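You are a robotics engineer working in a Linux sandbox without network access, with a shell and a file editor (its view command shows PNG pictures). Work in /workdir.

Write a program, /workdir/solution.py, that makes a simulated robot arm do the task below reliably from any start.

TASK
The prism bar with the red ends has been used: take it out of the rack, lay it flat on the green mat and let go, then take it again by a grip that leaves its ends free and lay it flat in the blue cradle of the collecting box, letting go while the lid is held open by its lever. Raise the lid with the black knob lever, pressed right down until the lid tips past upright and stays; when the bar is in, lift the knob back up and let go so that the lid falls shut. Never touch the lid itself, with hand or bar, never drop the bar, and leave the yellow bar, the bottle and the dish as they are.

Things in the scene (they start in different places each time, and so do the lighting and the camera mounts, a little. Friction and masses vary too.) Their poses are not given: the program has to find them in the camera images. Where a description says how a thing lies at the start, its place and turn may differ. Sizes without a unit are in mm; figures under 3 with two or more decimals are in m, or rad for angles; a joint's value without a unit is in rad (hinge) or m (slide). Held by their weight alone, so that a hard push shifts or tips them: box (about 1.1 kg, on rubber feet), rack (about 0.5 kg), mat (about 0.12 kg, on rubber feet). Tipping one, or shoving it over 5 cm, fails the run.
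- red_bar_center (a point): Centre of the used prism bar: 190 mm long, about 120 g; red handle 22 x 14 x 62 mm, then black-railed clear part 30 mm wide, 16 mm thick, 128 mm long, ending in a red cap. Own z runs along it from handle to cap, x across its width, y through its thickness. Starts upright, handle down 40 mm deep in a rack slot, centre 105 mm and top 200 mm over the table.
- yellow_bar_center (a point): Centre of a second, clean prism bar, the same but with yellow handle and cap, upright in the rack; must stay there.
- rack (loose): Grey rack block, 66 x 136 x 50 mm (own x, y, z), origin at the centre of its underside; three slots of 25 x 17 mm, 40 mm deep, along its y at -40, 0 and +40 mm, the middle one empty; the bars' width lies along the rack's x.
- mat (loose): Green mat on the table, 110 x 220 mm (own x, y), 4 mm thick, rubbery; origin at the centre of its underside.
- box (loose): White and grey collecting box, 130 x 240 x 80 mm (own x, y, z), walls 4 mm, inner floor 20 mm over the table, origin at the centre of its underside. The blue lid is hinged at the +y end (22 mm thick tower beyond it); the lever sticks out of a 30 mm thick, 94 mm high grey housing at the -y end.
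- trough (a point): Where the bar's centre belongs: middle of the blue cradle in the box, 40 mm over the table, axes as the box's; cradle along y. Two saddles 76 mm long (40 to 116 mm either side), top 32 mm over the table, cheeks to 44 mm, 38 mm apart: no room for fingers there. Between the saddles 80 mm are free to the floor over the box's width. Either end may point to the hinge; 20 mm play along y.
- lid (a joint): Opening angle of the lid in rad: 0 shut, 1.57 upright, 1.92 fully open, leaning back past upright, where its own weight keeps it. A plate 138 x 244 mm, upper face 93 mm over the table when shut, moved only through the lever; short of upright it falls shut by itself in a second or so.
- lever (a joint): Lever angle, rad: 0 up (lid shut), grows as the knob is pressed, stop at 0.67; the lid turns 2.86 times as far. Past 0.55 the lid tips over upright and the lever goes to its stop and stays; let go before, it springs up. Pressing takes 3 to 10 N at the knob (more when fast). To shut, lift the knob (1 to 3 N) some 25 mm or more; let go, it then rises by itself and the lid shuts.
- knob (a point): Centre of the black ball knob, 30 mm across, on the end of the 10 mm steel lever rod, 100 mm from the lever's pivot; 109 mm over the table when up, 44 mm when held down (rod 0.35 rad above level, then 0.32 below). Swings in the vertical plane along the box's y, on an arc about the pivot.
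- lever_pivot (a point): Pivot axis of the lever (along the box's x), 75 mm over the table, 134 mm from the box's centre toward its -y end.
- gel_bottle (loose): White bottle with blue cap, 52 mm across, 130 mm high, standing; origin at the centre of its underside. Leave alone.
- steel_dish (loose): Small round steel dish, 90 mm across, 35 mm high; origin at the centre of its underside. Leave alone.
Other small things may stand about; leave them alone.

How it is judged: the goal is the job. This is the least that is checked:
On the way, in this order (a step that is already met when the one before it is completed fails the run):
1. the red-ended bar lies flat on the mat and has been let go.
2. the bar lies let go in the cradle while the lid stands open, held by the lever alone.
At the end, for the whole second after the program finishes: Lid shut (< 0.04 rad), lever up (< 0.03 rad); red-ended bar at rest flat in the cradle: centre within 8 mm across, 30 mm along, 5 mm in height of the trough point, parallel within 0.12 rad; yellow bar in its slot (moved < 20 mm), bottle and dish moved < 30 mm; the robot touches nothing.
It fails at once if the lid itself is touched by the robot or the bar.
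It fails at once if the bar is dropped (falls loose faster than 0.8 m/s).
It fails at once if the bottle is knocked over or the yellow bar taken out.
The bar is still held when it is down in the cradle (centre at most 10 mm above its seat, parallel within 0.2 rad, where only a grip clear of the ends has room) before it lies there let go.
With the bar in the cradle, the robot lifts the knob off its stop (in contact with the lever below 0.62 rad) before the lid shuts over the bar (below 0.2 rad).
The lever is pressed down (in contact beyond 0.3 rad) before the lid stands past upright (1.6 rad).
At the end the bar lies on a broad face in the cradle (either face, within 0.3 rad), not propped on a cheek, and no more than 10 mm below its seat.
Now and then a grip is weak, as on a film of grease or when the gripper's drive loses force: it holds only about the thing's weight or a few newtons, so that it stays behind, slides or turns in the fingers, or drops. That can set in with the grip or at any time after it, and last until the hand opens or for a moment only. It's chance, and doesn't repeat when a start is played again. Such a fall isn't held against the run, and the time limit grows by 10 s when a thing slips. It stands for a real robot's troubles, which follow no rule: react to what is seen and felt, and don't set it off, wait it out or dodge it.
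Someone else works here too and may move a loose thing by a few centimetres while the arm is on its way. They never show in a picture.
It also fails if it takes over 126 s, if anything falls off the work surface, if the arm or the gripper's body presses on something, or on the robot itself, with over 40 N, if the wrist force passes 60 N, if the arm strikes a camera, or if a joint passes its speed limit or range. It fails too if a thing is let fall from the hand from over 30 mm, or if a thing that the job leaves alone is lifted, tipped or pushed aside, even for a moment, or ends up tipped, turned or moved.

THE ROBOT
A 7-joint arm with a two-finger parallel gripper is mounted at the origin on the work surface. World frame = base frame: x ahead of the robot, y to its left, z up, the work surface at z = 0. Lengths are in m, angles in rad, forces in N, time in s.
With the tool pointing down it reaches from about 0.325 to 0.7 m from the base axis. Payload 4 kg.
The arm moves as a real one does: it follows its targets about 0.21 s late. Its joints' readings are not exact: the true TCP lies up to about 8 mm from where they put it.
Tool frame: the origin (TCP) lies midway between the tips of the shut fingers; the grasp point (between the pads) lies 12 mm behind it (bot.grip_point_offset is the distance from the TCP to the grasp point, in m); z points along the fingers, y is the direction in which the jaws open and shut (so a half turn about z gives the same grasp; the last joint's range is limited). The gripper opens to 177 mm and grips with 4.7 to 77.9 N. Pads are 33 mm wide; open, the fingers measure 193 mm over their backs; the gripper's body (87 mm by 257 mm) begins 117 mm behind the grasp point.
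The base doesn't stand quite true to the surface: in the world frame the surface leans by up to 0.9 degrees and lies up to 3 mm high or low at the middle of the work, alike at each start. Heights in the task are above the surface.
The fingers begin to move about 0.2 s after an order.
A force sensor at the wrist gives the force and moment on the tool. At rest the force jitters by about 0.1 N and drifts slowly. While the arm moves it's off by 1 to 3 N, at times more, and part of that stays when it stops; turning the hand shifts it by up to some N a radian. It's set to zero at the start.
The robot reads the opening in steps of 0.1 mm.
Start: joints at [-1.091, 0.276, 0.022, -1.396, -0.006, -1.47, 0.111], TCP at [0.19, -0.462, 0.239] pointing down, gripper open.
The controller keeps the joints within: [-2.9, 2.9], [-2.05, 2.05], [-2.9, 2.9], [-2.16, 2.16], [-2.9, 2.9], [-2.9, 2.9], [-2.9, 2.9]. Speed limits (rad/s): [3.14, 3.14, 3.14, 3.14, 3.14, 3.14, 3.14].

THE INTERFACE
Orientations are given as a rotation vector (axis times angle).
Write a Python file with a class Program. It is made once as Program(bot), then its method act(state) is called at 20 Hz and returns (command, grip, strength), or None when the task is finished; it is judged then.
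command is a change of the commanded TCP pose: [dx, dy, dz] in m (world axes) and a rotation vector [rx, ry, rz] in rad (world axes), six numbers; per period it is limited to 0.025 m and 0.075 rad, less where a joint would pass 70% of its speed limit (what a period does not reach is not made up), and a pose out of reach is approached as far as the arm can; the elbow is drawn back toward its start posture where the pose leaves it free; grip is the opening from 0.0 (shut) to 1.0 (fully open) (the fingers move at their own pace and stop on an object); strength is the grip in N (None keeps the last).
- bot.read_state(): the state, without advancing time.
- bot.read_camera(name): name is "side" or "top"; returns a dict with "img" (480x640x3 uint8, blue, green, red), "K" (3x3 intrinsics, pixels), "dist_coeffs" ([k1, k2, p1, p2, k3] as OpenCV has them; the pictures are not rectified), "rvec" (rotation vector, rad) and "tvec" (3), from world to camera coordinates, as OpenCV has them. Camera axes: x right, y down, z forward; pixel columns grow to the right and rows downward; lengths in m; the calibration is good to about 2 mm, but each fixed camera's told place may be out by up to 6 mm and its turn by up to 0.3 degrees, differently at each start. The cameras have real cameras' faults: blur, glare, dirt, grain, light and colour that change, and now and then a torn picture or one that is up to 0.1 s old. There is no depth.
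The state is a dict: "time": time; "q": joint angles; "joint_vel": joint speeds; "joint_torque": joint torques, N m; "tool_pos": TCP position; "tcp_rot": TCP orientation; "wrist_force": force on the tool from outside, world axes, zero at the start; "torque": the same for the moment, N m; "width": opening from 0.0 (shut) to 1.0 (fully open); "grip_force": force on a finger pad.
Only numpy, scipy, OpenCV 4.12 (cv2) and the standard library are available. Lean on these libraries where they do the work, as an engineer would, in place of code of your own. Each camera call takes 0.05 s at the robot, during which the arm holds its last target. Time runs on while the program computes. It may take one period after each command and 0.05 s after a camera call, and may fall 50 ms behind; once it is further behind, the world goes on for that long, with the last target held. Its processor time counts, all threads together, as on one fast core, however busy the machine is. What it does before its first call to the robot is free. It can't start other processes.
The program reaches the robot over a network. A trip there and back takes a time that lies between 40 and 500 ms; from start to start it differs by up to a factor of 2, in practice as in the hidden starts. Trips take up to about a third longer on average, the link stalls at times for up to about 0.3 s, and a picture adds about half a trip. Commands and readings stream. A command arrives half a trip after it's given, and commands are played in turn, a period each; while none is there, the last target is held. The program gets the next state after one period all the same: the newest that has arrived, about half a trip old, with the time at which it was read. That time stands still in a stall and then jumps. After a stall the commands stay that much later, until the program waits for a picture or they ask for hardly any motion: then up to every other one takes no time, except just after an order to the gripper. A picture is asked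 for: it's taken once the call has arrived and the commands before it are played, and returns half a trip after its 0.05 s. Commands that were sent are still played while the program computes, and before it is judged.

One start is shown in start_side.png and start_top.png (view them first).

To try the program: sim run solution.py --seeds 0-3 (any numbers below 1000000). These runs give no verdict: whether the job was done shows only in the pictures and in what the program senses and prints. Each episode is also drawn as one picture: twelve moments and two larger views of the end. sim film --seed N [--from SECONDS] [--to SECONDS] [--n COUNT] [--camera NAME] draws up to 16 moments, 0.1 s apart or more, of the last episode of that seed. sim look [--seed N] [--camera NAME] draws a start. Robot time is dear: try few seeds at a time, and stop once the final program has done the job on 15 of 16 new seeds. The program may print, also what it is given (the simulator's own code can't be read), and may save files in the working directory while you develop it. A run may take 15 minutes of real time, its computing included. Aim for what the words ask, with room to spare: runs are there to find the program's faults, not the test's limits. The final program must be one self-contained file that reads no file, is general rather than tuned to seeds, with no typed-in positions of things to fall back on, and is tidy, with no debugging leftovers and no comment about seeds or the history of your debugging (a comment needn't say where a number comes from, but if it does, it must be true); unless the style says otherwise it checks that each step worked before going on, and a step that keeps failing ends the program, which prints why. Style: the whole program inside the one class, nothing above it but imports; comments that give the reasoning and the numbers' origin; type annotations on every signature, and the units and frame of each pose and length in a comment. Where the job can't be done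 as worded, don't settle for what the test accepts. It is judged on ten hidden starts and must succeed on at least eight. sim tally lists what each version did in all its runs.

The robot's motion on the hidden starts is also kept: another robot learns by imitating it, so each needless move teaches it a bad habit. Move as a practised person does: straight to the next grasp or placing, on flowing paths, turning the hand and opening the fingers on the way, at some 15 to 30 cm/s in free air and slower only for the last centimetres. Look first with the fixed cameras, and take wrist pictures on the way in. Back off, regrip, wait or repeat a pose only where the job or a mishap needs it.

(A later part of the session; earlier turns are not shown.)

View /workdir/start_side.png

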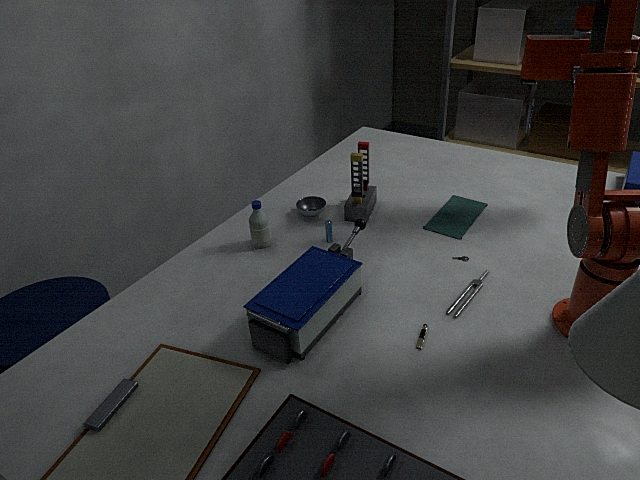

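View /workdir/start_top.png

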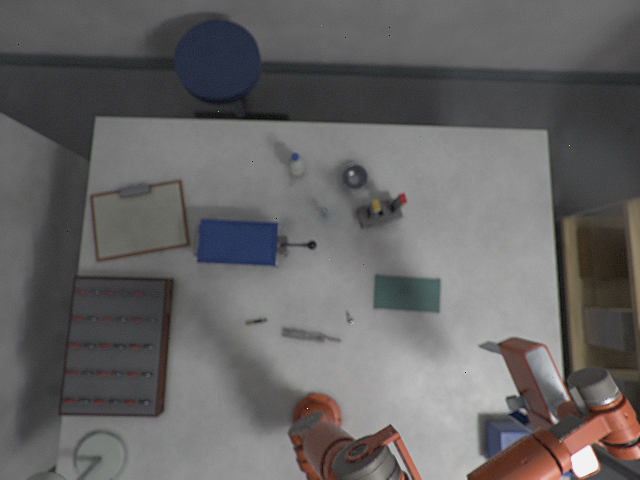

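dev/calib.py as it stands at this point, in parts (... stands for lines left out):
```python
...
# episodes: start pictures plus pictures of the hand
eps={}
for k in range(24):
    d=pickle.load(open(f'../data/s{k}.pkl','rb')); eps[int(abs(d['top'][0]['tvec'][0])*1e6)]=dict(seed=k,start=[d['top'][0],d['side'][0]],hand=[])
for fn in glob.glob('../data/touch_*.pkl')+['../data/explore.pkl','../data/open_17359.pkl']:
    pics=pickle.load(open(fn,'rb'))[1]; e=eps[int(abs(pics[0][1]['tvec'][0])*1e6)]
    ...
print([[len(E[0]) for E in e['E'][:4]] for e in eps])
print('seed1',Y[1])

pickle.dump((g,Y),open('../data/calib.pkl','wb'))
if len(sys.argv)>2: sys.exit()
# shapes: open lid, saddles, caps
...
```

```bash
cd /workdir; python3 - <<'EOF'
s=open('solution.py').read()
head=s[:s.index("    def _lay_on_mat(self)")]
head=head.replace('''    Hold: (y, z, turn): the held bar's centre in the hand frame and its turn about x.
''','''    Hold: (lean, cap, along, droop), how the bar sits in the fingers. With the hand at that
        lean it lies flat, its cap toward the hand's +y (1) or -y (-1), its centre that far
        along +y from the pads. Droop is how far it has since turned about the jaws' axis.
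''')
body='''    def _lay_on_mat(self) -> Steps:
        if self.hold is None:
            yield from self._take_from_rack() if self.in_rack else self._take_lying_bar()
        goal, _ = self._plan_laying(self.hold)
        yield from self._travel(self._at_height(goal, self.HANG_HEIGHT))
        views = yield from self._look("top")
        self._track(views, "mat", "the mat is not to be seen")
        self._check_hold(views)
        goal, _ = self._plan_laying(self.hold)
        yield from self._lower_onto_mat(goal)
        yield from self._put_down(self.MAT_TOP, self.GRIP_OPENING)
        self.laid = True

    def _take_from_rack(self) -> Steps:
        grasp, _ = self._plan_rack_grasp()
        yield from self._travel(self._backed_off(grasp, 0.06))
        views = yield from self._look("top")
        self._track(views, "rack", "the bars are not to be seen in the rack")
        grasp, hold = self._plan_rack_grasp()
        yield from self._approach(grasp)
        yield from self._grip(self.FIRM)
        self.hold = hold

    def _take_lying_bar(self) -> Steps:
        """Grip the lying bar by its middle, which leaves both ends free."""
        grasp, _ = self._plan_middle_grasp()
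        yield from self._travel(self._backed_off(grasp, 0.06))
        views = yield from self._look("top")
        self._track(views, "box", "the lid does not stand open" if self.lid_open else None)
        self._track(views, "bar", "the bar is not where it lay")
        grasp, hold = self._plan_middle_grasp()
        yield from self._approach(grasp)
        yield from self._grip(self.LIGHT)
        self.hold = hold

    def _lower_onto_mat(self, goal: np.ndarray) -> Steps:
        """Lower the held bar to the pose goal, pivoting it flat if it hangs."""
        _, _, along, droop = self.hold
        if abs(droop) < 0.2:  # the mat levels this much by itself
            yield from self._approach(goal, guard=25.0)
            return
        # Stand the low end on the mat and bring the hand down on an arc about it. The arc
        # is a little short, so that the end stays pressed on and the bar turns in the pads.
        radius = self.BAR_HALF[1] - np.sign(droop) * along - 0.014
        angles = np.linspace(abs(droop), 0, 12)
        arc = np.tile(goal, (len(angles), 1))
        steps = np.c_[0 * angles, np.sign(droop) * (np.cos(angles) - 1), np.sin(angles)]
        arc[:, :3] = self._put(radius * steps, goal[[0, 1, 3]]) + [0, 0, goal[2]]
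        yield from self._move([self._at_height(arc[0], self.pose[2]), arc[0]], [self.NEAR, self.SLOW], [0.02], 25.0)
        self.strength = self.GENTLE
        yield from self._follow(arc, 0.08, guard=25.0)

    def _open_lid(self) -> Steps:
        """Press the knob down with the shut fingertips."""
        yield from self._travel(self._backed_off(self._plan_press()[0], 0.025))
        views = yield from self._look("top")
        self._track(views, "box", "the shut box is not to be seen")
        self._track(views, "mat", None)
        # The arm may hide the bar from here; it is looked at again before it is gripped.
        if self._track(views, "bar", None) and not self._bar_on_mat():
            self.laid = False
            raise self.Mishap("the bar does not lie on the mat")
        yield from self._follow(np.vstack([self.pose, self._plan_press()]), 0.05, guard=25.0)
        self.lid_open = True  # the next picture checks it

    def _lay_in_cradle(self) -> Steps:
        yield from self._take_lying_bar()
        # Look from above the lever housing (94 mm) and short of the cradle, where the bar is
        # well away from the lid even if the box has been moved meanwhile.
        yield from self._travel(self._over_cradle(0.12, short=0.06))
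        views = yield from self._look("side", "top")
        self._track(views, "box", "the lid does not stand open")
        if self._check_hold(views):
            raise self.Mishap("the bar has moved in the fingers")
        above, entry, seat = (self._over_cradle(height) for height in
                              (0.105, self.CHEEK_TOP + 0.003, self.SADDLE_TOP + 0.001))
        unloaded = self._force()
        yield from self._move([above, entry, seat], [self.NEAR, self.NEAR, 0.025], [0.008, 0.008], 25.0)
        yield from self._settle()
        # The bar should now hang a millimetre over its seat. If it met a cheek it has been
        # pushed 11 mm through the pads, which takes more than this.
        if (self._force() - unloaded)[2] > 0.5 * self.LIGHT:
            raise self.Mishap("the bar did not go down into the cradle")
        yield from self._put_down(self.SADDLE_TOP, 0.048)
        self.stowed = True

    def _shut_lid(self) -> Steps:
        """Lift the knob past the lid's tipping point and let go."""
        yield from self._travel(self._backed_off(self._plan_lift()[0], 0.08))
        views = yield from self._look("top")
        self._track(views, "box", "the lid does not stand open")
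        if not (self._track(views, "bar", None) and self._bar_in_cradle()):
            raise self.Mishap("the bar does not lie in the cradle")
        arc = self._plan_lift()
        yield from self._approach(arc[0])
        yield from self._grip(self.GENTLE)
        yield from self._follow(self._opened(arc, 0.0), 0.035, guard=12.0)
        yield from self._release(arc[0, 5])
        # Rise clear of the knob, which comes up between the fingers, while the lid falls.
        yield from self._move([self._at_height(self.pose, 0.16)], [self.NEAR])
        for _ in range(2):  # a slow lid gets a second look
            views = yield from self._look("side")
            if self._lid_is_shut(views[0]):
                self.done = True
                return
        raise self.Mishap("the lid did not fall shut")

    def _recover(self) -> Steps:
        """After a mishap, find out how things stand, so that the right step comes next."""
        if self.hold is not None:
            self.laid = False  # the bar goes to the mat for a new grip
            return
        yield from self._release(self.GRIP_OPENING)  # which also ends a weak grip
        yield from self._move([self._at_height(self.pose, max(self.pose[2], 0.16))], [self.NEAR])
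        views = yield from self._look("top")
        if self._take_stock(views):
            return
        # The arm may be hiding things: look again from beside the work.
        yield from self._travel(np.array([0.2, -0.46, 0.25, 0, 0, self.GRIP_OPENING]))
        views = yield from self._look("top")
        if not self._take_stock(views):
            raise self.Mishap("the bar or the box is not to be seen")

    def _take_stock(self, views: list[View]) -> bool:
        """Set the state of the job from the picture; False if it does not show enough."""
        self._track(views, "mat", None)
        if not self._track(views, "box", None):
            self.lid_open = not self.lid_open
            if not self._track(views, "box", None):
                self.lid_open = not self.lid_open
                return False
        if self.stowed and not self.lid_open:
            self.done = self._lid_is_shut(self._picture("side"))
            return self.done
        was_in_rack, self.in_rack = self.in_rack, not self.laid
        if self.in_rack and self._track(views, "rack", None):
            return True
        self.in_rack = False
        self.bar_rest = self.MAT_TOP
        place = self._find(views[-1], self._parts("bar"), 2 * np.pi)
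        if place is None:
            self.in_rack = was_in_rack
            return False
        self.places["bar"] = place
        if np.all(np.abs(self._seen_from("box", place)[:2]) < [0.06, 0.115]):
            self.bar_rest = self.SADDLE_TOP
        elif np.any(np.abs(self._seen_from("mat", place)[:2]) > self.MAT_HALF + 0.02):
            self.bar_rest = 0.0
        self._track(views, "bar", None)
        # A bar that fell has not been laid: it is taken up and put where it belongs.
        self.stowed = self.stowed and self._bar_in_cradle()
        return True

    def _bar_on_mat(self) -> bool:
        across, along, turn = self._seen_from("mat", self.places["bar"])
        reach = np.abs([across, along]) + 0.06 * np.abs([np.sin(turn), np.cos(turn)])
        return bool(np.all(reach < self.MAT_HALF))

    def _bar_in_cradle(self) -> bool:
        """Within the play that the cradle leaves (4 and 20 mm) plus the camera's error."""
        across, along, turn = self._seen_from("box", self.places["bar"])
        return abs(across) < 0.007 and abs(along) < 0.025 and abs(np.sin(turn)) < 0.08

    # ------------------------------------------------------------------ choosing poses

    def _plan_rack_grasp(self) -> tuple[np.ndarray, np.ndarray]:
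        """Pose and hold for taking the upright bar by its rails.

        The bar needs a quarter turn to lie flat, so the hand leans one way at the rack and
        the other way at the mat. Best is a grip at the centre, where a weak grip cannot
        swing, and a small lean at the mat, where the pads then cover more of the bar. Where
        that is out of reach the hand comes in over the yellow bar and grips near the cap.
        """
        centre = self._put(np.array([0, self.SLOT_SPACING, self.BAR_CENTRE_IN_RACK]), self.places["rack"])
        side, lean, rise = self._grid([-1, 1], np.arange(0.5, 1.0, 0.06), np.arange(0, 0.081, 0.01))
        holds = np.c_[-side * lean, -side, side * rise, 0 * side]
        poses = self._pose_for(holds, centre, self._hand_yaw(self.places["rack"]), side * np.pi / 2)
        obstacles = self._obstacles(without="bar")
        room = np.min([self._clearance(self._opened(poses, 2 * self.BAR_HALF[0]), obstacles, floor=0.07),
                       self._clearance(self._backed_off(poses, 0.06), obstacles),
                       self._clearance(self._at_height(poses, self.PULL_HEIGHT), obstacles)], axis=0)
        costs = self._crowding(room) + 10 * rise + 2 * lean
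        # The laying depends mostly on the lean, so only the best grip of each lean goes on.
        rises = len(np.unique(rise))
        best = costs.reshape(-1, rises).argmin(axis=1) + np.arange(0, len(costs), rises)
        best = best[np.argsort(costs[best])[:8]]
        choice = best[np.argmin([costs[i] + self._plan_laying(holds[i])[1] for i in best])]
        return poses[choice], holds[choice]

    def _plan_laying(self, hold: np.ndarray) -> tuple[np.ndarray, float]:
        """Pose for letting go with the whole bar on the mat, and its cost."""
        mat = self.places["mat"]
        across, turn, flip = self._grid(np.linspace(-0.032, 0.032, 5), np.linspace(-0.3, 0.3, 7), [0, 1])
        fits = np.abs(across) + self.BAR_HALF[1] * np.abs(turn) < self.MAT_HALF[0] - self.BAR_HALF[0] - 0.003
        across, turn, flip = across[fits], turn[fits], flip[fits]
        centres = self._put(np.c_[across, 0 * across, 0 * across], mat)
        centres[:, 2] = self.MAT_TOP + self.BAR_HALF[2] + 0.001
        yaw = self._hand_yaw(mat)
        yaws = yaw + turn + flip * (np.pi if yaw < np.pi / 2 else -np.pi)
        poses = self._pose_for(hold, centres, yaws)
        obstacles = self._obstacles(without="bar")
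        room = np.min([self._clearance(poses, obstacles, floor=0.03),
                       self._clearance(self._at_height(poses, 0.11), obstacles),
                       self._clearance(self._at_height(poses, self.HANG_HEIGHT), obstacles)], axis=0)
        costs = self._crowding(room) + 10 * np.abs(across) + np.abs(turn) + 2 * flip
        return self._opened(poses[costs.argmin()], 0.0), float(costs.min())

    def _plan_middle_grasp(self) -> tuple[np.ndarray, np.ndarray]:
        """Pose and hold for the lying bar: upright, unless the housing must lean clear."""
        place = self.places["bar"]
        yaw = self._hand_yaw(place)
        lean = np.linspace(-0.6, 0.6, 13)
        holds = np.c_[lean, 0 * lean + np.sign(np.cos(yaw - place[2])), 0 * lean, 0 * lean]
        poses = self._pose_for(holds, np.r_[place[:2], self.bar_rest + self.BAR_HALF[2]], yaw)
        seats = self._pose_for(holds, np.r_[self.places["box"][:2], self.CHEEK_TOP],
                               self._hand_yaw(self.places["box"]))
        obstacles = self._obstacles(without="bar")
        costs = 2 * np.abs(lean) + sum(self._crowding(self._clearance(p, obstacles))
                                       for p in (poses, self._backed_off(poses, 0.06), seats))
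        return poses[costs.argmin()], holds[costs.argmin()]

    def _over_cradle(self, height: float, short: float = 0.0) -> np.ndarray:
        """Pose with the bar's underside at height (m), short (m) of the cradle along its y."""
        box = self.places["box"]
        centre = self._put(np.array([0, -short, height + self.BAR_HALF[2]]), box)
        return self._opened(self._pose_for(self.hold, centre, self._hand_yaw(box)), 0.0)

    def _plan_press(self) -> np.ndarray:
        """Poses that take the knob from up to 5 mm short of its stop, well past the tipping."""
        angles = np.linspace(0, self.LEVER_STOP - 0.05, 10)
        options = []
        for lean in (0.0, -0.15, 0.15, -0.3):
            poses = self._at_knob(angles, lean + 0 * angles, 0.0)
            # The tips rest on the ball and go along with its rolling, so that nothing rubs.
            roll = self.KNOB_RADIUS * (angles.mean() - angles) * np.cos(poses[0, 3] - self.places["box"][2])
            offsets = np.c_[0 * roll, roll, 0 * roll + self.KNOB_RADIUS]
            poses[:, :3] += offsets @ self._frames(poses[0]).T
            options.append(poses)
        return self._roomiest(options)

    def _plan_lift(self) -> np.ndarray:
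        """Poses that lift the gripped knob 30 mm.

        The hand turns with the lever: otherwise the pads lock the ball and lift the box.
        """
        angles = np.linspace(self.LEVER_STOP, self.LEVER_STOP - 0.3, 8)
        options = []
        for lean in (-0.15, -0.3, 0.0):
            poses = self._at_knob(angles, lean + angles[0] - angles, 0.048)
            # The ball sits 8 mm behind the tips, which then stay above the dish's rim.
            options.append(self._backed_off(poses, -0.008))
        return self._roomiest(options)

    def _at_knob(self, angles: np.ndarray, leans: np.ndarray, opening: float) -> np.ndarray:
        """Poses with the TCP at the knob's centre, leaning toward the box by leans (rad)."""
        box = self.places["box"]
        yaw = self._hand_yaw(box)
        facing = np.sign(np.cos(yaw - box[2]))
        return np.c_[self._put(self._knob(angles), box), 0 * angles + yaw, facing * leans, 0 * angles + opening]

    def _roomiest(self, options: list[np.ndarray]) -> np.ndarray:
        """Of several ways to work the knob, in order of liking, the first with enough room."""
        # The lid's free edge sweeps an arc that the hand must stay out of.
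        edge = [self._swing(np.array([[x, -0.122, 0.089] for x in np.linspace(-0.069, 0.069, 7)]), angle)
                for angle in np.arange(0, 1.0, 0.08)]
        sweep = self._put(np.vstack(edge), self.places["box"])
        obstacles = np.vstack([self._obstacles(without="lever"), np.c_[sweep, np.full(len(sweep), 0.004)]])
        costs = [self._crowding(self._clearance(poses, obstacles).min()) + 0.1 * rank
                 for rank, poses in enumerate(options)]
        return options[int(np.argmin(costs))]

    def _hand_yaw(self, place: np.ndarray) -> float:
        """Yaw (rad) with the jaws across a thing: of the two, the nearer that the wrist allows."""
        # The last joint reads about pi/2 + bearing - yaw and ends at 2.9 either way.
        middle = np.pi / 2 + np.arctan2(place[1], place[0])
        yaws = place[2] + np.pi * np.arange(-4, 5)
        yaws = yaws[np.abs(yaws - middle) < 2.6]
        return float(yaws[np.abs(yaws - self.pose[3]).argmin()])

    @staticmethod
    def _crowding(room: np.ndarray) -> np.ndarray:
        """Cost of a clearance (m): none from 30 mm up, overriding all else near contact."""
        return 3 * (np.maximum(0.03 - room, 0) / 0.02) ** 3

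    # ------------------------------------------------------------------ geometry

    @staticmethod
    def _grid(*axes: Sequence[float]) -> np.ndarray:
        """Every combination of the axes' values, one row for each axis."""
        return np.array(list(itertools.product(*axes)), float).T

    def _cuboid(self, low: Sequence[float], high: Sequence[float]) -> np.ndarray:
        return self._grid(*zip(low, high)).T

    @staticmethod
    def _put(points: np.ndarray, place: np.ndarray) -> np.ndarray:
        """Points (m) of a thing's own frame, in the table frame."""
        cos, sin = np.cos(place[2]), np.sin(place[2])
        return points @ np.array([[cos, sin, 0], [-sin, cos, 0], [0, 0, 1]]) + [place[0], place[1], 0]

    def _seen_from(self, name: str, place: np.ndarray) -> np.ndarray:
        """A place in the named thing's own frame."""
        origin = self.places[name]
        return self._put(place - origin, np.array([0, 0, -origin[2]]))

    @staticmethod
    def _turned(yaw: np.ndarray | float, lean: np.ndarray | float) -> np.ndarray:
        """Rotation matrices of a frame turned by yaw and leaning toward its +y (rad)."""
        yaw, lean = np.broadcast_arrays(yaw, lean)
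        return Rotation.from_euler("ZX", np.stack([yaw, -lean], axis=-1)).as_matrix()

    def _frames(self, poses: np.ndarray) -> np.ndarray:
        """Rotation matrices from the hand frame to the table frame."""
        return self._turned(poses[..., 3], poses[..., 4])

    def _backed_off(self, poses: np.ndarray, distance: float) -> np.ndarray:
        """The poses drawn back along the fingers by distance (m)."""
        moved = poses.copy()
        moved[..., :3] += distance * self._frames(poses)[..., 2]
        return moved

    @staticmethod
    def _at_height(poses: np.ndarray, height: float) -> np.ndarray:
        return np.where(np.arange(6) == 2, height, poses)

    @staticmethod
    def _opened(poses: np.ndarray, opening: float) -> np.ndarray:
        return np.where(np.arange(6) == 5, opening, poses)

    def _pinch(self, lean: np.ndarray | float) -> np.ndarray:
        """Where the pads pinch a flat bar's centre line: m from the TCP, hand at lean, level axes."""
        # A leaning pad dips one corner into the bar, as far as TIP_GAP from its underside.
        sin = np.sin(lean)
        height = self.BAR_HALF[2] - self.TIP_GAP - self.PAD_HALF * np.abs(sin)
        return np.stack([0 * sin, 0.8 * self.PAD_HALF * sin, height], axis=-1)

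    def _pose_for(self, holds: np.ndarray, centres: np.ndarray, yaws: np.ndarray | float,
                  pitches: np.ndarray | float = 0.0) -> np.ndarray:
        """Poses (jaws open) that have the bar's centre at centres (m), pitched from flat (rad)."""
        offsets = self._pinch(holds[..., 0]) + holds[..., 2:3] * [0, 1, 0]
        tcp = centres - np.einsum("...ij,...j->...i", self._turned(yaws, pitches), offsets)
        rest = np.broadcast_arrays(tcp[..., 0], yaws, holds[..., 0] + pitches, self.GRIP_OPENING)[1:]
        return np.concatenate([tcp, np.stack(rest, axis=-1)], axis=-1)

    def _held(self, points: np.ndarray, hold: np.ndarray, pose: np.ndarray) -> np.ndarray:
        """Points (m) of the bar frame in the table frame, for a bar held by a hand at pose."""
        lean, cap, along, droop = hold
        level = self._pinch(lean) + (points * [1, cap, 1] + [0, along, 0]) @ self._turned(0, -droop).T
        return pose[:3] + level @ self._turned(pose[3], pose[4] - lean).T

    def _knob(self, angles: np.ndarray) -> np.ndarray:
        """The knob's centre (m, box frame) at lever angles (rad)."""
        rise = self.LEVER_RISE - angles
        return self.PIVOT + self.LEVER_LENGTH * np.stack([0 * rise, -np.cos(rise), np.sin(rise)], axis=-1)

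    def _swing(self, points: np.ndarray, angle: float) -> np.ndarray:
        """Points (m, box frame) of the shut lid, with the lid opened by angle (rad)."""
        return self.HINGE + (points - self.HINGE) @ self._turned(0, angle).T

    def _obstacles(self, without: str | None = None) -> np.ndarray:
        """What stands on the table, as balls: rows of x, y, z and radius (m)."""
        span = np.linspace
        plate = self._grid(span(-0.065, 0.065, 7), span(-0.118, 0.118, 11), [0.087]).T
        walls = np.hstack([self._grid([-0.063, 0.063], span(-0.118, 0.118, 15), [0.076]),
                           self._grid(span(-0.045, 0.045, 6), [-0.118, 0.118], [0.076])]).T
        knob = self._knob(np.array(self.LEVER_STOP if self.lid_open else 0.0))
        upright = self._grid([-0.007, 0.007], [self.SLOT_SPACING], span(0.06, 0.192, 9)).T
        groups = [("box", self._swing(plate, self.LID_OPEN * self.lid_open), 0.006),
                  ("box", walls, 0.004),
                  ("box", self._grid([-0.02, 0, 0.02], [-0.135], [0.079]).T, 0.018),  # lever housing
                  ("rack", self._grid([-0.023, 0, 0.023], span(-0.058, 0.058, 7), [0.04]).T, 0.012),
                  ("rack", upright * [1, -1, 1], 0.010),  # the yellow bar
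                  ("bottle", self._grid([0], [0], [0.03, 0.06, 0.085, 0.105]).T, 0.027)]
        if without != "lever":
            groups.append(("box", span(self.PIVOT, knob, 5), self.KNOB_RADIUS))
        if without != "bar" and self.in_rack:
            groups.append(("rack", upright, 0.010))
        return np.vstack([np.c_[self._put(points, self.places[name]), np.full(len(points), radius)]
                          for name, points, radius in groups if name in self.places])

    @staticmethod
    def _hand_boxes(opening: np.ndarray | float) -> tuple[np.ndarray, np.ndarray]:
        """Centres and half sizes (m, hand frame) of the hand's parts, as measured in pictures."""
        centres = np.array([[0, 0, 0.065], [0, 0, 0.065],  # fingers
                            [0, 0, 0.187], [0, 0.044, 0.155], [0, 0, 0.3]])  # housing, bracket, neck
        halves = np.array([[0.005, 0.0165, 0.065], [0.005, 0.0165, 0.065],
                           [0.1285, 0.028, 0.058], [0.018, 0.018, 0.026], [0.032, 0.032, 0.06]])
        spread = np.outer([1, -1, 0, 0, 0], [1, 0, 0])
        return centres + np.multiply.outer(np.asarray(opening) / 2 + 0.005, spread), halves

    def _clearance(self, poses: np.ndarray, obstacles: np.ndarray, floor: float = 0.0,
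                   hold: np.ndarray | None = None) -> np.ndarray:
        """For each pose, the room (m) to obstacles and to the limits of the arm's reach.

        The housing also keeps above floor (m), for the sake of small things standing about.
        """
        frames = self._frames(poses)
        local = (obstacles[:, :3] - poses[:, None, :3]) @ frames
        centres, halves = self._hand_boxes(poses[:, 5] if hold is None else 0 * poses[:, 5] + self.held_width)
        outside = [np.abs(local - centres[:, None, i]) - halves[i] for i in range(len(halves))]
        if hold is not None:
            middle, end = self._held(np.array([[0, 0, 0], [0, 1, 0]]), hold, np.zeros(6))
            axes = np.c_[[1, 0, 0], end - middle, np.cross([1, 0, 0], end - middle)]
            outside.append(np.abs((local - middle) @ axes) - self.BAR_HALF)
        room = (np.linalg.norm(np.maximum(outside, 0), axis=-1) - obstacles[:, 3]).min(axis=(0, 2))
        lowest = np.einsum("nj,nkj->nk", frames[:, 2], centres[:, 2:]) - np.abs(frames[:, 2]) @ halves[2:].T
        return np.min([room, poses[:, 2] + lowest.min(axis=1) - floor, self._reach_margin(poses)], axis=0)

    def _reach_margin(self, poses: np.ndarray) -> np.ndarray:
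        """How far (m) each pose is inside what the arm can do."""
        upper, fore = self.LINKS[1, 2], self.LINKS[3, 2]
        back = self._frames(poses)[..., 2]
        wrist = poses[:, :3] + self.LINKS[5, 2] * back - [0, 0, self.LINKS[0, 2]]  # from the shoulder
        distance = np.linalg.norm(wrist, axis=1)
        # With the elbow up, the forearm dips below the line from shoulder to wrist. Bent
        # against it by much more than 2.3 rad, the housing would meet the forearm.
        dip = np.arccos(np.clip((distance ** 2 + fore ** 2 - upper ** 2) / (2 * distance * fore), -1, 1))
        slope = np.arcsin(wrist[:, 2] / distance) - dip
        bearing = np.arctan2(wrist[:, 1], wrist[:, 0])
        forearm = np.c_[np.cos(slope) * np.cos(bearing), np.cos(slope) * np.sin(bearing), np.sin(slope)]
        bend = np.arccos(-np.sum(forearm * back, axis=1))
        # The wrist is 0.39 m from the shoulder at the elbow's limit, 0.825 m with it straight.
        return np.min([distance - 0.38, 0.83 - distance, 0.2 * (2.35 - bend)], axis=0)

    # ------------------------------------------------------------------ moving

    def _arm(self, joints: np.ndarray) -> tuple[np.ndarray, np.ndarray]:
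        """The links' ends (m) and the tool's rotation matrix in the world frame."""
        turn, ends = np.eye(3), [np.zeros(3)]
        for step, link in zip(Rotation.from_rotvec(self.AXES * joints[:, None]).as_matrix(), self.LINKS):
            turn = turn @ step
            ends.append(ends[-1] + turn @ link)
        return np.array(ends), turn * [-1, -1, 1]

    def _true_arm(self) -> tuple[np.ndarray, np.ndarray]:
        """The links' true ends (m) and the hand's rotation matrix in the table frame."""
        ends, tool = self._arm(np.asarray(self.state["q"]) + self.JOINT_OFFSETS)
        return (ends - self.TABLE_ORIGIN) @ self.TABLE_TURN, self.TABLE_TURN.T @ tool @ self.TOOL_IN_HAND.T

    def _measured_pose(self) -> np.ndarray:
        ends, hand = self._true_arm()
        yaw, pitch, _ = Rotation.from_matrix(hand).as_euler("ZXY")
        return np.r_[ends[-1], yaw, -pitch, self.state["width"] * self.STROKE]

    def _misreading(self) -> np.ndarray:
        joints = np.asarray(self.state["q"])
        (read_ends, read), (true_ends, true) = self._arm(joints), self._arm(joints + self.JOINT_OFFSETS)
        return np.r_[read_ends[-1] - true_ends[-1], Rotation.from_matrix(read @ true.T).as_rotvec()]

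    def _force(self) -> np.ndarray:
        return np.array(self.state["wrist_force"])

    def _command(self) -> Command:
        """The command that takes the controller's target to self.pose."""
        self.misreading += 0.3 * (self._misreading() - self.misreading)
        position = self.TABLE_ORIGIN + self.TABLE_TURN @ self.pose[:3] + self.misreading[:3]
        tool = Rotation.from_matrix(self.TABLE_TURN @ self._frames(self.pose) @ self.TOOL_IN_HAND)
        shift = position - self.target_pos
        turn = (Rotation.from_rotvec(self.misreading[3:]) * tool * self.target_rot.inv()).as_rotvec()
        # Stay inside the limits of one period, so that the target is known exactly.
        shift *= 0.024 / max(np.linalg.norm(shift), 0.024)
        turn *= 0.07 / max(np.linalg.norm(turn), 0.07)
        self.target_pos = self.target_pos + shift
        self.target_rot = Rotation.from_rotvec(turn) * self.target_rot
        return np.r_[shift, turn], float(np.clip(self.pose[5] / self.STROKE, 0, 1)), self.strength

    def _progress(self, duration: float, ramp: float) -> np.ndarray:
        """Share of a move done after each period: duration (s) at full speed, eased over ramp (s)."""
        speed = np.convolve(np.ones(max(1, round(duration / self.PERIOD))),
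                            np.hanning(round(ramp / self.PERIOD) + 2)[1:-1])
        return np.cumsum(speed) / speed.sum()

    def _path(self, stations: list[np.ndarray], speeds: list[float], blends: Sequence[float]) -> np.ndarray:
        """One pose a period through the stations, with a speed (m/s) for each leg.

        The legs are added up, and each begins when the one before has its blend (m) left to
        go, which rounds the corners.
        """
        legs, start, before = [], 0, self.pose
        for station, speed, blend in zip(stations, speeds, [*blends, 0.0]):
            change, before = station - before, station
            length = np.linalg.norm(change[:3])
            duration = max(length / speed, np.linalg.norm(change[3:5]) / self.TURN_RATE)
            progress = self._progress(duration, 0.3 + speed)  # faster legs ease longer
            legs.append((start, progress, change))
            start += int(np.sum((1 - progress) * length > blend))
        ticks = np.arange(max(start + len(progress) for start, progress, _ in legs))
        return self.pose + sum(np.outer(np.interp(ticks - start, np.arange(len(progress)), progress, left=0), change)
                               for start, progress, change in legs)

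    def _play(self, path: np.ndarray, guard: float) -> Steps:
        """Run through poses, watching the grip and any change of force above guard (N)."""
        unloaded = self._force()
        for tick, pose in enumerate(path):
            self.pose = pose
            yield self._command()
            if self.hold is not None and self.state["width"] * self.STROKE < self.held_width - 0.012:
                self.hold = None
                yield from self._brake(path[max(tick - 1, 0):])
                raise self.Mishap("the bar slipped out of the fingers")
            if np.linalg.norm(self._force() - unloaded) > guard:
                # The commands have run ahead of the hand: go back to just before the touch.
                touch = np.linalg.norm(path[:tick + 1, :3] - self._measured_pose()[:3], axis=1).argmin()
                for self.pose in path[max(touch - 4, 0):tick][::-2]:
                    yield self._command()
                raise self.Mishap("the hand met something in its way")

    def _brake(self, path: np.ndarray) -> Steps:
        """Come to rest smoothly along the next few poses."""
        for tick in 1 + np.cumsum(np.linspace(0.9, 0.1, 6)):
            self.pose = np.array([np.interp(tick, np.arange(len(path)), values) for values in path.T])
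            yield self._command()

    def _move(self, stations: list[np.ndarray], speeds: list[float], blends: Sequence[float] = (),
              guard: float = 15.0) -> Steps:
        yield from self._play(self._path(stations, speeds, blends), guard)

    def _follow(self, poses: np.ndarray, speed: float, guard: float) -> Steps:
        """Run along a curve of poses that starts at the present one, at speed (m/s)."""
        lengths = np.r_[0, np.cumsum(np.linalg.norm(np.diff(poses[:, :3], axis=0), axis=1))]
        along = lengths[-1] * self._progress(lengths[-1] / speed, 0.35)
        yield from self._play(np.array([np.interp(along, lengths, values) for values in poses.T]).T, guard)

    def _approach(self, goal: np.ndarray, guard: float = 15.0) -> Steps:
        """Go in from where the picture was taken: lining up first, slowly for the last 12 mm."""
        axis = self._frames(goal)[:, 2] if self.hold is None else np.array([0, 0, 1.0])
        back = np.r_[axis, 0, 0, 0]
        distance = (self.pose - goal) @ back
        stations = [goal + 0.012 * back, goal]
        speeds, blends = [self.NEAR if distance < 0.1 else self.FAST, self.SLOW], [0.006]
        miss = self.pose - goal - distance * back
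        if np.linalg.norm(miss[:5] * [1, 1, 1, 0.15, 0.15]) > 0.008:  # the thing has been moved
            stations, speeds, blends = [goal + distance * back, *stations], [self.NEAR, *speeds], [0.008, *blends]
        yield from self._move(stations, speeds, blends, guard)

    def _travel(self, goal: np.ndarray) -> Steps:
        """Go to goal in one flowing move, on the lowest arch that keeps clear of everything."""
        # First straight up: out of the box or off the table, and out of the rack so far that
        # the bar is either free or, if a weak grip left it behind, no longer in the fingers.
        leaving_rack = self.in_rack and self.hold is not None
        self.in_rack = self.in_rack and not leaving_rack
        in_box = np.all(np.abs(self._seen_from("box", self.pose[[0, 1, 3]])[:2]) < [0.07, 0.125])
        free = self.PULL_HEIGHT - 0.01 if leaving_rack else 0.1 if in_box else min(self.pose[2] + 0.02, 0.085)
        climb = max(free - self.pose[2], 0)
        obstacles = self._obstacles()
        best, least = None, np.inf
        for extra in (0.0, 0.03, 0.06, 0.1, 0.14, 0.19):
            stations, speeds, blends = [goal], [self.FAST], []
            top = max(self.pose[2] + climb + 0.01 * (climb > 0), min(self.pose[2], goal[2]) + extra)
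            if extra and top > goal[2]:
                stations.insert(0, self._at_height(goal, top))
                speeds.insert(0, self.FAST)
                blends.insert(0, top - goal[2] + 0.02)
            if top > self.pose[2]:
                stations.insert(0, self._at_height(self.pose, top))
                speeds.insert(0, self.NEAR if leaving_rack else self.FAST)
                blends.insert(0, top - self.pose[2] - climb)
            path = self._path(stations, speeds, blends)
            checked = path[path[:, 2] >= free][::2] if np.any(path[:, 2] >= free) else path
            room = self._clearance(checked, obstacles, hold=self.hold)
            # Keep 35 mm, as things may be moved; less only near ends that have less themselves.
            wanted = np.min([np.full(len(room), 0.035)] + [
                room[end] + 0.15 * np.linalg.norm(checked[:, :3] - checked[end, :3], axis=1) for end in (0, -1)], axis=0)
            cost = 10 * max(np.max(wanted - room) - 0.004, 0) + extra
            if cost < least:
                best, least = path, cost
            if least <= extra:
                break
        yield from self._play(best, 20.0)

    def _wait(self, duration: float) -> Steps:
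        yield from self._play(np.tile(self.pose, (round(duration / self.PERIOD), 1)), np.inf)

    def _settle(self) -> Steps:
        """Wait until the readings have caught up with the commands (1.2 s at most)."""
        for _ in range(24):
            if np.linalg.norm(self._measured_pose()[:3] - self.pose[:3]) < 0.0015:
                return
            yield from self._wait(self.PERIOD)

    def _grip(self, strength: float) -> Steps:
        """Shut the jaws on the bar or the knob, both 30 mm across, with strength (N)."""
        self.strength = strength
        self.pose = self._opened(self.pose, 0.0)
        before = np.inf
        for _ in range(50):
            yield self._command()
            width = self.state["width"] * self.STROKE
            if width < 0.022:
                break
            if width < 0.034 and abs(width - before) < 0.0005 and self.state["grip_force"] > 0:
                self.held_width = width
                return
            before = width
        raise self.Mishap(f"the jaws shut to {1000 * width:.0f} mm instead of 30")

    def _release(self, opening: float) -> Steps:
        """Open the jaws to opening (m) and wait until they are seen to part."""
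        self.pose = self._opened(self.pose, opening)
        for _ in range(50):
            yield self._command()
            if self.state["width"] * self.STROKE > 0.033:
                return
        raise self.Mishap("the jaws do not open")

    def _put_down(self, rest: float, opening: float) -> Steps:
        """Let go of the bar where it lies, on a face at height rest (m)."""
        centre = self._held(np.zeros(3), self.hold * [1, 1, 1, 0], self.pose)
        self.places["bar"] = np.r_[centre[:2], self.pose[3] + np.pi * (self.hold[1] < 0)]
        self.bar_rest, self.hold = rest, None
        yield from self._release(opening)

    # ------------------------------------------------------------------ seeing

    def _look(self, *names: str) -> Steps:
        """Pictures of the hand at rest; each corrects its camera. Returns the views."""
        yield from self._wait(0.25)  # the arm's lag
        views = [self._picture(name) for name in names]
        for view in views:
            self._correct_camera(view)
        # At rest the reading is the controller's target, whatever commands were cut short.
        if np.abs(self.state["joint_vel"]).max() < 0.02:
            self.target_pos = np.array(self.state["tool_pos"])
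            self.target_rot = Rotation.from_rotvec(self.state["tcp_rot"])
        return views

    def _picture(self, name: str) -> View:
        shot = self.bot.read_camera(name)
        self.state = self.bot.read_state()
        turn = cv2.Rodrigues(np.asarray(shot["rvec"], float))[0]
        centre = (-turn.T @ np.ravel(shot["tvec"]) - self.TABLE_ORIGIN) @ self.TABLE_TURN
        image = cv2.GaussianBlur(shot["img"].astype(np.float32), (0, 0), 0.7)
        view = self.View(name, np.asarray(shot["K"], float), np.asarray(shot["dist_coeffs"], float),
                         turn @ self.TABLE_TURN, centre, {}, np.ones(image.shape[:2], np.uint8))
        # Blank out the robot: the hand by its parts, the arm as cubes along its links.
        ends, hand = self._true_arm()
        for middle, half in zip(*self._hand_boxes(self.state["width"] * self.STROKE)):
            corners = ends[-1] + self._cuboid(middle - half - 0.003, middle + half + 0.003) @ hand.T
            cv2.fillConvexPoly(view.free, self._polygon(view, corners), 0)
        ball = self._grid(*[[-1, 0, 1]] * 3).T[np.arange(27) != 13]
        ball /= np.linalg.norm(ball, axis=1, keepdims=True)
        for link, radius in enumerate((0.09, 0.075, 0.09, 0.055, 0.07)):
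            corners = np.vstack([ends[link] + radius * ball, ends[link + 1] + radius * ball])
            cv2.fillConvexPoly(view.free, self._polygon(view, corners), 0)
        # The table is white: the brighter half of the work area gives the light's colour.
        area = self._grid(np.linspace(0.25, 0.75, 24), np.linspace(-0.4, 0.4, 36), [0]).T
        pixels = self._sample(image, self._project(view, area))
        white = np.median(pixels[pixels[:, 1] >= np.median(pixels[:, 1])], axis=0)
        blue, green, red = cv2.split(image / np.maximum(white, 1))
        view.colours = {"red": red - green - np.maximum(green - blue, 0), "orange": red - green,
                        "yellow": green - blue, "blue": blue - (red + green) / 2,
                        "green": green - red - np.maximum(blue - green, 0)}
        return view

    def _project(self, view: View, points: np.ndarray, correction: np.ndarray | None = None) -> np.ndarray:
        """Pixels of points (m), through the camera as corrected so far or by correction."""
        if correction is None:
            correction = self.corrections[view.name]
        turn = view.turn @ cv2.Rodrigues(correction[3:])[0]
        local = (np.reshape(points, (-1, 3)) - view.centre - correction[:3]) @ turn.T
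        rays = np.clip(local / np.maximum(local[:, 2:], 0.05), -1.1, 1.1)  # the lens model ends there
        return cv2.projectPoints(rays, np.zeros(3), np.zeros(3), view.intrinsics, view.distortion)[0][:, 0]

    def _on_plane(self, view: View, pixel: np.ndarray, height: float) -> np.ndarray:
        """The point (m) at height (m) that a pixel shows."""
        correction = self.corrections[view.name]
        ray = cv2.undistortPoints(pixel.reshape(1, 1, 2), view.intrinsics, view.distortion).ravel()
        ray = np.r_[ray, 1] @ view.turn @ cv2.Rodrigues(correction[3:])[0]
        centre = view.centre + correction[:3]
        return centre + ray * (height - centre[2]) / ray[2]

    def _polygon(self, view: View, corners: np.ndarray) -> np.ndarray:
        """Outline (whole px) of the convex solid with these corners (m)."""
        return cv2.convexHull(np.round(self._project(view, corners)).astype(np.int32))[:, 0]

    @staticmethod
    def _sample(image: np.ndarray, pixels: np.ndarray) -> np.ndarray:
        """The image's values at pixels (n x 2 or n x m x 2); 0 outside it."""
        grid = pixels.astype(np.float32).reshape(len(pixels), -1, 2)
        values = cv2.remap(image, grid, None, cv2.INTER_LINEAR)
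        return values.reshape(pixels.shape[:-1] + image.shape[2:])

    def _parts(self, name: str) -> Parts:
        """The coloured parts that a thing shows at present (m, its own frame)."""
        lid = self._cuboid([-0.069, -0.122, 0.085], [0.069, 0.122, 0.089])  # under its raised panel
        if name == "box" and self.lid_open:
            saddle = self._cuboid([-0.027, 0.04, 0.02], [0.027, 0.116, self.CHEEK_TOP])
            return [("blue", self._swing(lid, self.LID_OPEN)), ("blue", saddle), ("blue", saddle * [1, -1, 1])]
        if name == "box":
            return [("blue", lid)]
        if name == "mat":
            return [("green", self._cuboid([*-self.MAT_HALF, 0.002], [*self.MAT_HALF, self.MAT_TOP]))]
        if name == "bottle":
            return [("blue", self._cuboid([-0.011, -0.011, 0.115], [0.011, 0.011, 0.13]))]
        if name == "rack":  # its frame is taken with the red bar on the +y side
            cap = self._cuboid([-0.015, self.SLOT_SPACING - 0.008, 0.181], [0.015, self.SLOT_SPACING + 0.008, 0.2])
            return [("red", cap), ("yellow", cap * [1, -1, 1])]
        return [("red", end + [0, 0, self.bar_rest + self.BAR_HALF[2]]) for end in self._bar_ends()]

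    def _bar_ends(self) -> list[np.ndarray]:
        """Corners of the red handle and cap (m, bar frame)."""
        return [self._cuboid([-0.011, -0.095, -0.007], [0.011, -0.033, 0.007]),
                self._cuboid([-0.015, 0.076, -0.008], [0.015, 0.095, 0.008])]

    def _evidence(self, view: View, colour: str) -> np.ndarray:
        """For each pixel: 1 if it has the colour, -1 if not, 0 behind the robot."""
        return np.clip(2 * view.colours[colour] / self.COLOUR_FLOOR[colour] - 2, -1, 1) * view.free

    def _match(self, view: View, parts: Parts, guess: np.ndarray, turns: np.ndarray,
               reach: tuple[int, int]) -> tuple[np.ndarray, float]:
        """The place that best covers the parts' colours, and the mean evidence there.

        Tried are the turns (rad) from guess and all shifts within reach (px, x and y).
        """
        margin = 400  # px of padding, so that no window leaves the picture
        evidence = {colour: np.pad(self._evidence(view, colour), margin) for colour in dict(parts)}
        # Where the robot hides the difference, the place nearest the guess wins.
        shifts = np.mgrid[-reach[1]:reach[1] + 1, -reach[0]:reach[0] + 1][::-1]
        penalty = 0.02 * np.hypot(*shifts) / max(reach)
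        best = (-np.inf, 0.0, np.zeros(2))
        for turn in turns:
            outlines = [self._polygon(view, self._put(corners, guess + [0, 0, turn])) for _, corners in parts]
            left, top, width, height = cv2.boundingRect(np.vstack(outlines))
            window = np.s_[margin + top - reach[1]:margin + top + height + reach[1],
                           margin + left - reach[0]:margin + left + width + reach[0]]
            stencils = {colour: np.zeros((height, width), np.float32) for colour in evidence}
            for (colour, _), outline in zip(parts, outlines):
                cv2.fillConvexPoly(stencils[colour], outline - [left, top], 1)
            score = np.mean([cv2.matchTemplate(evidence[colour][window], stencil / stencil.sum(), cv2.TM_CCORR)
                             for colour, stencil in stencils.items()], axis=0)
            score -= penalty + 0.03 * abs(turn) / max(np.abs(turns).max(), 1e-3)
            row, column = np.unravel_index(score.argmax(), score.shape)
            if score[row, column] > best[0]:
                best = (score[row, column], turn, shifts[:, row, column])
        level = np.vstack([corners for _, corners in parts])[:, 2].mean()
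        pixel = self._project(view, np.r_[guess[:2], level])[0] + best[2]
        return np.r_[self._on_plane(view, pixel, level)[:2], guess[2] + best[1]], float(best[0])

    def _find(self, view: View, parts: Parts, turns: float) -> np.ndarray | None:
        """Search all the table in the arm's reach, over a range of turns (rad), for a thing."""
        middle = np.array([0.52, -0.04, 0.0])  # of the searched area: about 0.3 m by 0.45 m each way
        guess, _ = self._match(view, parts, middle, np.arange(-turns / 2, turns / 2 + 0.01, 0.16), (140, 100))
        return self._locate([view], parts, guess)

    def _track(self, views: list[View], name: str, complaint: str | None) -> bool:
        """Find a thing again near where it was. If it is not there: complain, or return False."""
        place = self._locate(views, self._parts(name), self.places[name])
        if place is not None:
            self.places[name] = place
        elif complaint:
            raise self.Mishap(complaint)
        return place is not None

    def _locate(self, views: list[View], parts: Parts, guess: np.ndarray) -> np.ndarray | None:
        """A thing's place within some 6 cm and 0.3 rad of guess, matched in the last view."""
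        def model(place: np.ndarray) -> Program.Parts:
            return [(colour, self._put(corners, place)) for colour, corners in parts]

        rough, _ = self._match(views[-1], parts, guess, np.linspace(-0.3, 0.3, 13), (20, 20))
        place = self._fit(views, model, rough, np.array([0.005, 0.005, 0.05]))
        seen, agreeing = self._support(views[-1], model(place))
        return place if seen > 0.15 and agreeing > 0.65 else None

    def _support(self, view: View, parts: Parts) -> tuple[float, float]:
        """The share of the parts that the robot does not hide, and of that, with their colour."""
        total = seen = agreeing = 0
        for colour, corners in parts:
            inside = cv2.fillConvexPoly(np.zeros_like(view.free), self._polygon(view, corners), 1) > 0
            total += inside.sum()
            inside &= view.free > 0
            seen += inside.sum()
            agreeing += np.sum(view.colours[colour][inside] > self.COLOUR_FLOOR[colour])
        return seen / max(total, 1), agreeing / max(seen, 1)

    def _edges(self, view: View, colour: str, corners: np.ndarray, reach: float) -> tuple[np.ndarray, ...]:
        """Measure where a solid's colour ends, within reach (px) of its expected outline.

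        Returns, for each point found: its mix of the corners, its pixel and the outward normal.
        """
        pixels = self._project(view, corners)
        first = cv2.convexHull(pixels.astype(np.float32), returnPoints=False).ravel()
        second = np.roll(first, -1)
        sides = pixels[second] - pixels[first]
        lengths = np.linalg.norm(sides, axis=1) + 1e-9
        along = np.arange(0.5, lengths.sum(), 1.5)
        side = np.searchsorted(np.cumsum(lengths), along)
        left = ((np.cumsum(lengths)[side] - along) / lengths[side])[:, None]
        mix = left * np.eye(len(corners))[first[side]] + (1 - left) * np.eye(len(corners))[second[side]]
        normals = sides[side, ::-1] * [1, -1] / lengths[side, None]
        offsets = np.arange(-reach - 2.5, reach + 2.6, 0.5)
        lines = (mix @ pixels)[:, None] + offsets[:, None] * normals[:, None]
        profiles = self._sample(view.colours[colour], lines)
        falls = profiles[:, 3:-7] - profiles[:, 7:-3]  # over 2 px, centred on offsets[5:-5]
        rows, peak = np.arange(len(mix)), falls[:, 1:-1].argmax(axis=1) + 1
        before, fall, after = (falls[rows, peak + step] for step in (-1, 0, 1))
        good = (fall > 0.8 * self.COLOUR_FLOOR[colour]) & (fall >= np.maximum(before, after))
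        good &= profiles[rows, peak + 10] < 0.4 * profiles[rows, peak + 2]
        offset = offsets[peak + 5] + 0.25 * (before - after) / np.minimum(before - 2 * fall + after, -1e-6)
        # Blur lets the bright table eat into a colour, by these px in the calibration.
        offset += 0.1 if colour == "orange" else 0.45
        found = mix @ pixels + offset[:, None] * normals
        if colour != "orange":
            good &= self._sample(view.free, found + 2 * normals) > 0
        return mix[good], found[good], normals[good]

    def _fit(self, views: list[View], model: Callable[[np.ndarray], Parts], start: np.ndarray,
             doubt: np.ndarray) -> np.ndarray:
        """Parameters of model that lay its outlines on the pictures'; doubt is start's error."""
        def errors(steps: np.ndarray) -> np.ndarray:
            parts = model(start + steps * doubt)
            misses = [np.sum((mix @ self._project(view, parts[index][1]) - found) * normals, axis=1)
                      for view, index, (mix, found, normals) in measured]
            return np.r_[np.arctan(3 * np.concatenate(misses) / reach), steps]  # stray edges saturate

        steps = np.zeros(len(start))
        for reach in (3.0, 1.5):
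            measured = [(view, index, self._edges(view, colour, corners, reach)) for view in views
                        for index, (colour, corners) in enumerate(model(start + steps * doubt))]
            steps = least_squares(errors, steps, method="lm", xtol=1e-3, ftol=1e-3, max_nfev=40).x
        return start + steps * doubt

    def _correct_camera(self, view: View) -> None:
        """Shift and turn the camera until the hand's orange housing appears where it truly is."""
        def errors(steps: np.ndarray) -> np.ndarray:
            misses = [0.5 ** age * np.arctan(3 / reach * np.sum(
                (self._project(view, points, steps * doubt) - found) * normals, axis=1))
                for age, (points, found, normals) in enumerate([sighting, *earlier])]
            return np.r_[np.concatenate(misses), 3 * steps]  # neighbouring edge points err alike

        # The housing in the hand frame, measured in pictures: a block with corners of 14 mm radius.
        x_sign, y_sign, z, angle = self._grid([-1, 1], [-1, 1], [0.1472, 0.2447], np.linspace(0, np.pi / 2, 4))
        housing = np.c_[x_sign * (0.1146 + 0.014 * np.cos(angle)), y_sign * (0.0134 + 0.014 * np.sin(angle)) - 0.0008, z]
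        ends, hand = self._true_arm()
        corners = ends[-1] + housing @ hand.T
        doubt = np.repeat([0.003, 0.0025], 3)  # about half the stated 6 mm and 0.3 degrees
        earlier = self.sightings[view.name]
        for reach in (2.5 if earlier else 5.0, 2.0):
            mix, found, normals = self._edges(view, "orange", corners, reach)
            if len(mix) < 25:
                return
            sighting = (mix @ corners, found, normals)
            steps = least_squares(errors, self.corrections[view.name] / doubt, method="lm",
                                  xtol=1e-3, ftol=1e-3, max_nfev=60).x
            self.corrections[view.name] = steps * doubt
        self.sightings[view.name] = [sighting, *earlier[:2]]

    def _check_hold(self, views: list[View]) -> bool:
        """Update the hold if the bar has slid or turned in the fingers, and say if it has."""
        def model(slip: np.ndarray) -> Program.Parts:
            return [("red", self._held(end, np.r_[self.hold[:2], slip], pose)) for end in self._bar_ends()]

        pose = self._measured_pose()
        support = np.array([self._support(view, model(self.hold[2:])) for view in views])
        if support[:, 0].max() > 0.2 and np.all((support[:, 0] < 0.2) | (support[:, 1] > 0.6)):
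            return False
        # Not as it was gripped, or hidden: try every slide and turn against both cameras.
        if len(views) == 1:
            views = [self._picture("side"), *views]
            self._correct_camera(views[0])
        spots = self._grid([-0.006, 0.006], [-0.088, -0.072, -0.056, -0.04, 0.081, 0.09], [0]).T
        slips = self._grid(np.arange(-0.09, 0.091, 0.0075), np.arange(-1.7, 1.71, 0.05)).T
        points = np.array([self._held(spots, np.r_[self.hold[:2], slip], pose) for slip in slips])
        scores = sum(self._sample(self._evidence(view, "red"), self._project(view, points).reshape(len(slips), -1, 2))
                     for view in views).mean(axis=1)
        scores -= 0.05 * np.linalg.norm((slips - self.hold[2:]) / [0.09, 1.7], axis=1)
        slip = self._fit(views, model, slips[scores.argmax()], np.array([0.005, 0.05]))
        moved = bool(np.any(np.abs(slip - self.hold[2:]) > [0.012, 0.15]))
        if moved:
            print(f"The bar has slid {1000 * (slip[0] - self.hold[2]):.0f} mm and turned {slip[1]:.2f} rad.")
            self.hold = np.r_[self.hold[:2], slip]
        return moved

    def _lid_is_shut(self, view: View) -> bool:
        """Whether the lid's edges lie where they do when shut. From the side, 0.04 rad is 4 px."""
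        lid = self._put(self._cuboid([-0.069, -0.122, 0.085], [0.069, 0.122, 0.089]), self.places["box"])

        def model(slip: np.ndarray) -> Program.Parts:
            plate = self._cuboid([-0.069, -0.122, 0.085], [0.069, 0.122, 0.089])
            return [("blue", self._put(self._swing(plate, slip[3]), self.places["box"] + slip[:3]))]

        slip = self._fit([view], model, np.zeros(4), np.array([0.001, 0.001, 0.005, 0.05]))
        mix, _, _ = self._edges(view, "blue", model(slip)[0][1], 1.0)
        perimeter = cv2.arcLength(self._polygon(view, lid), True)
        return abs(slip[3]) < 0.03 and 1.5 * len(mix) > 0.4 * perimeter
'''
head=head.replace('''    GRIP_OPENING = 0.060''','''    # TCP heights (m). From the first, a bar gripped at its very top is out of its slot; from
    # the second, one that has swung down in the fingers hangs clear of the mat.
    PULL_HEIGHT, HANG_HEIGHT = 0.26, 0.205
    GRIP_OPENING = 0.060''')
open('solution.py','w').write(head+body)
EOF
cat > dev/offline.py <<'E'
import sys,time; sys.path.insert(0,'/workdir')
from common import *
from solution import Program
class Bot:
    def __init__(s,d): s.d=d
    def read_state(s): return s.d['state']
    def read_camera(s,n): return s.d[n][0]
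g,Y=pickle.load(open('../data/calib.pkl','rb'))
for k in range(24):
    d=pickle.load(open(f'../data/s{k}.pkl','rb'));p=Program(Bot(d));t=time.process_time()
    try: list(p._survey())
    except p.Mishap as e: print(k,e);continue
    t1=time.process_time();gr,h=p._plan_rack_grasp();t2=time.process_time();l,c=p._plan_laying(h)
    ob=p._obstacles(without='bar');cl=lambda q:round(p._clearance(q[None],ob)[0]*1000)
    print(k,'dbox',((p.places['box']-Y[k,12:15])*1000).round(),'dmat',((p.places['mat']-Y[k,15:18])*1000).round(),'bot',p.places.get('bottle',np.zeros(2))[:2].round(2),'grasp',gr[:5].round(2),'hold',h[:3].round(2),'lay',p._seen_from('mat',l[[0,1,3]]).round(2),round(c,1),'room',cl(p._opened(gr,.03)),cl(p._at_height(gr,.26)),cl(p._opened(l,.06)),cl(p._at_height(l,.205)),'t %.2f %.2f'%(t1-t,t2-t1))
E
cd dev; OPENBLAS_NUM_THREADS=1 python3 offline.py
```

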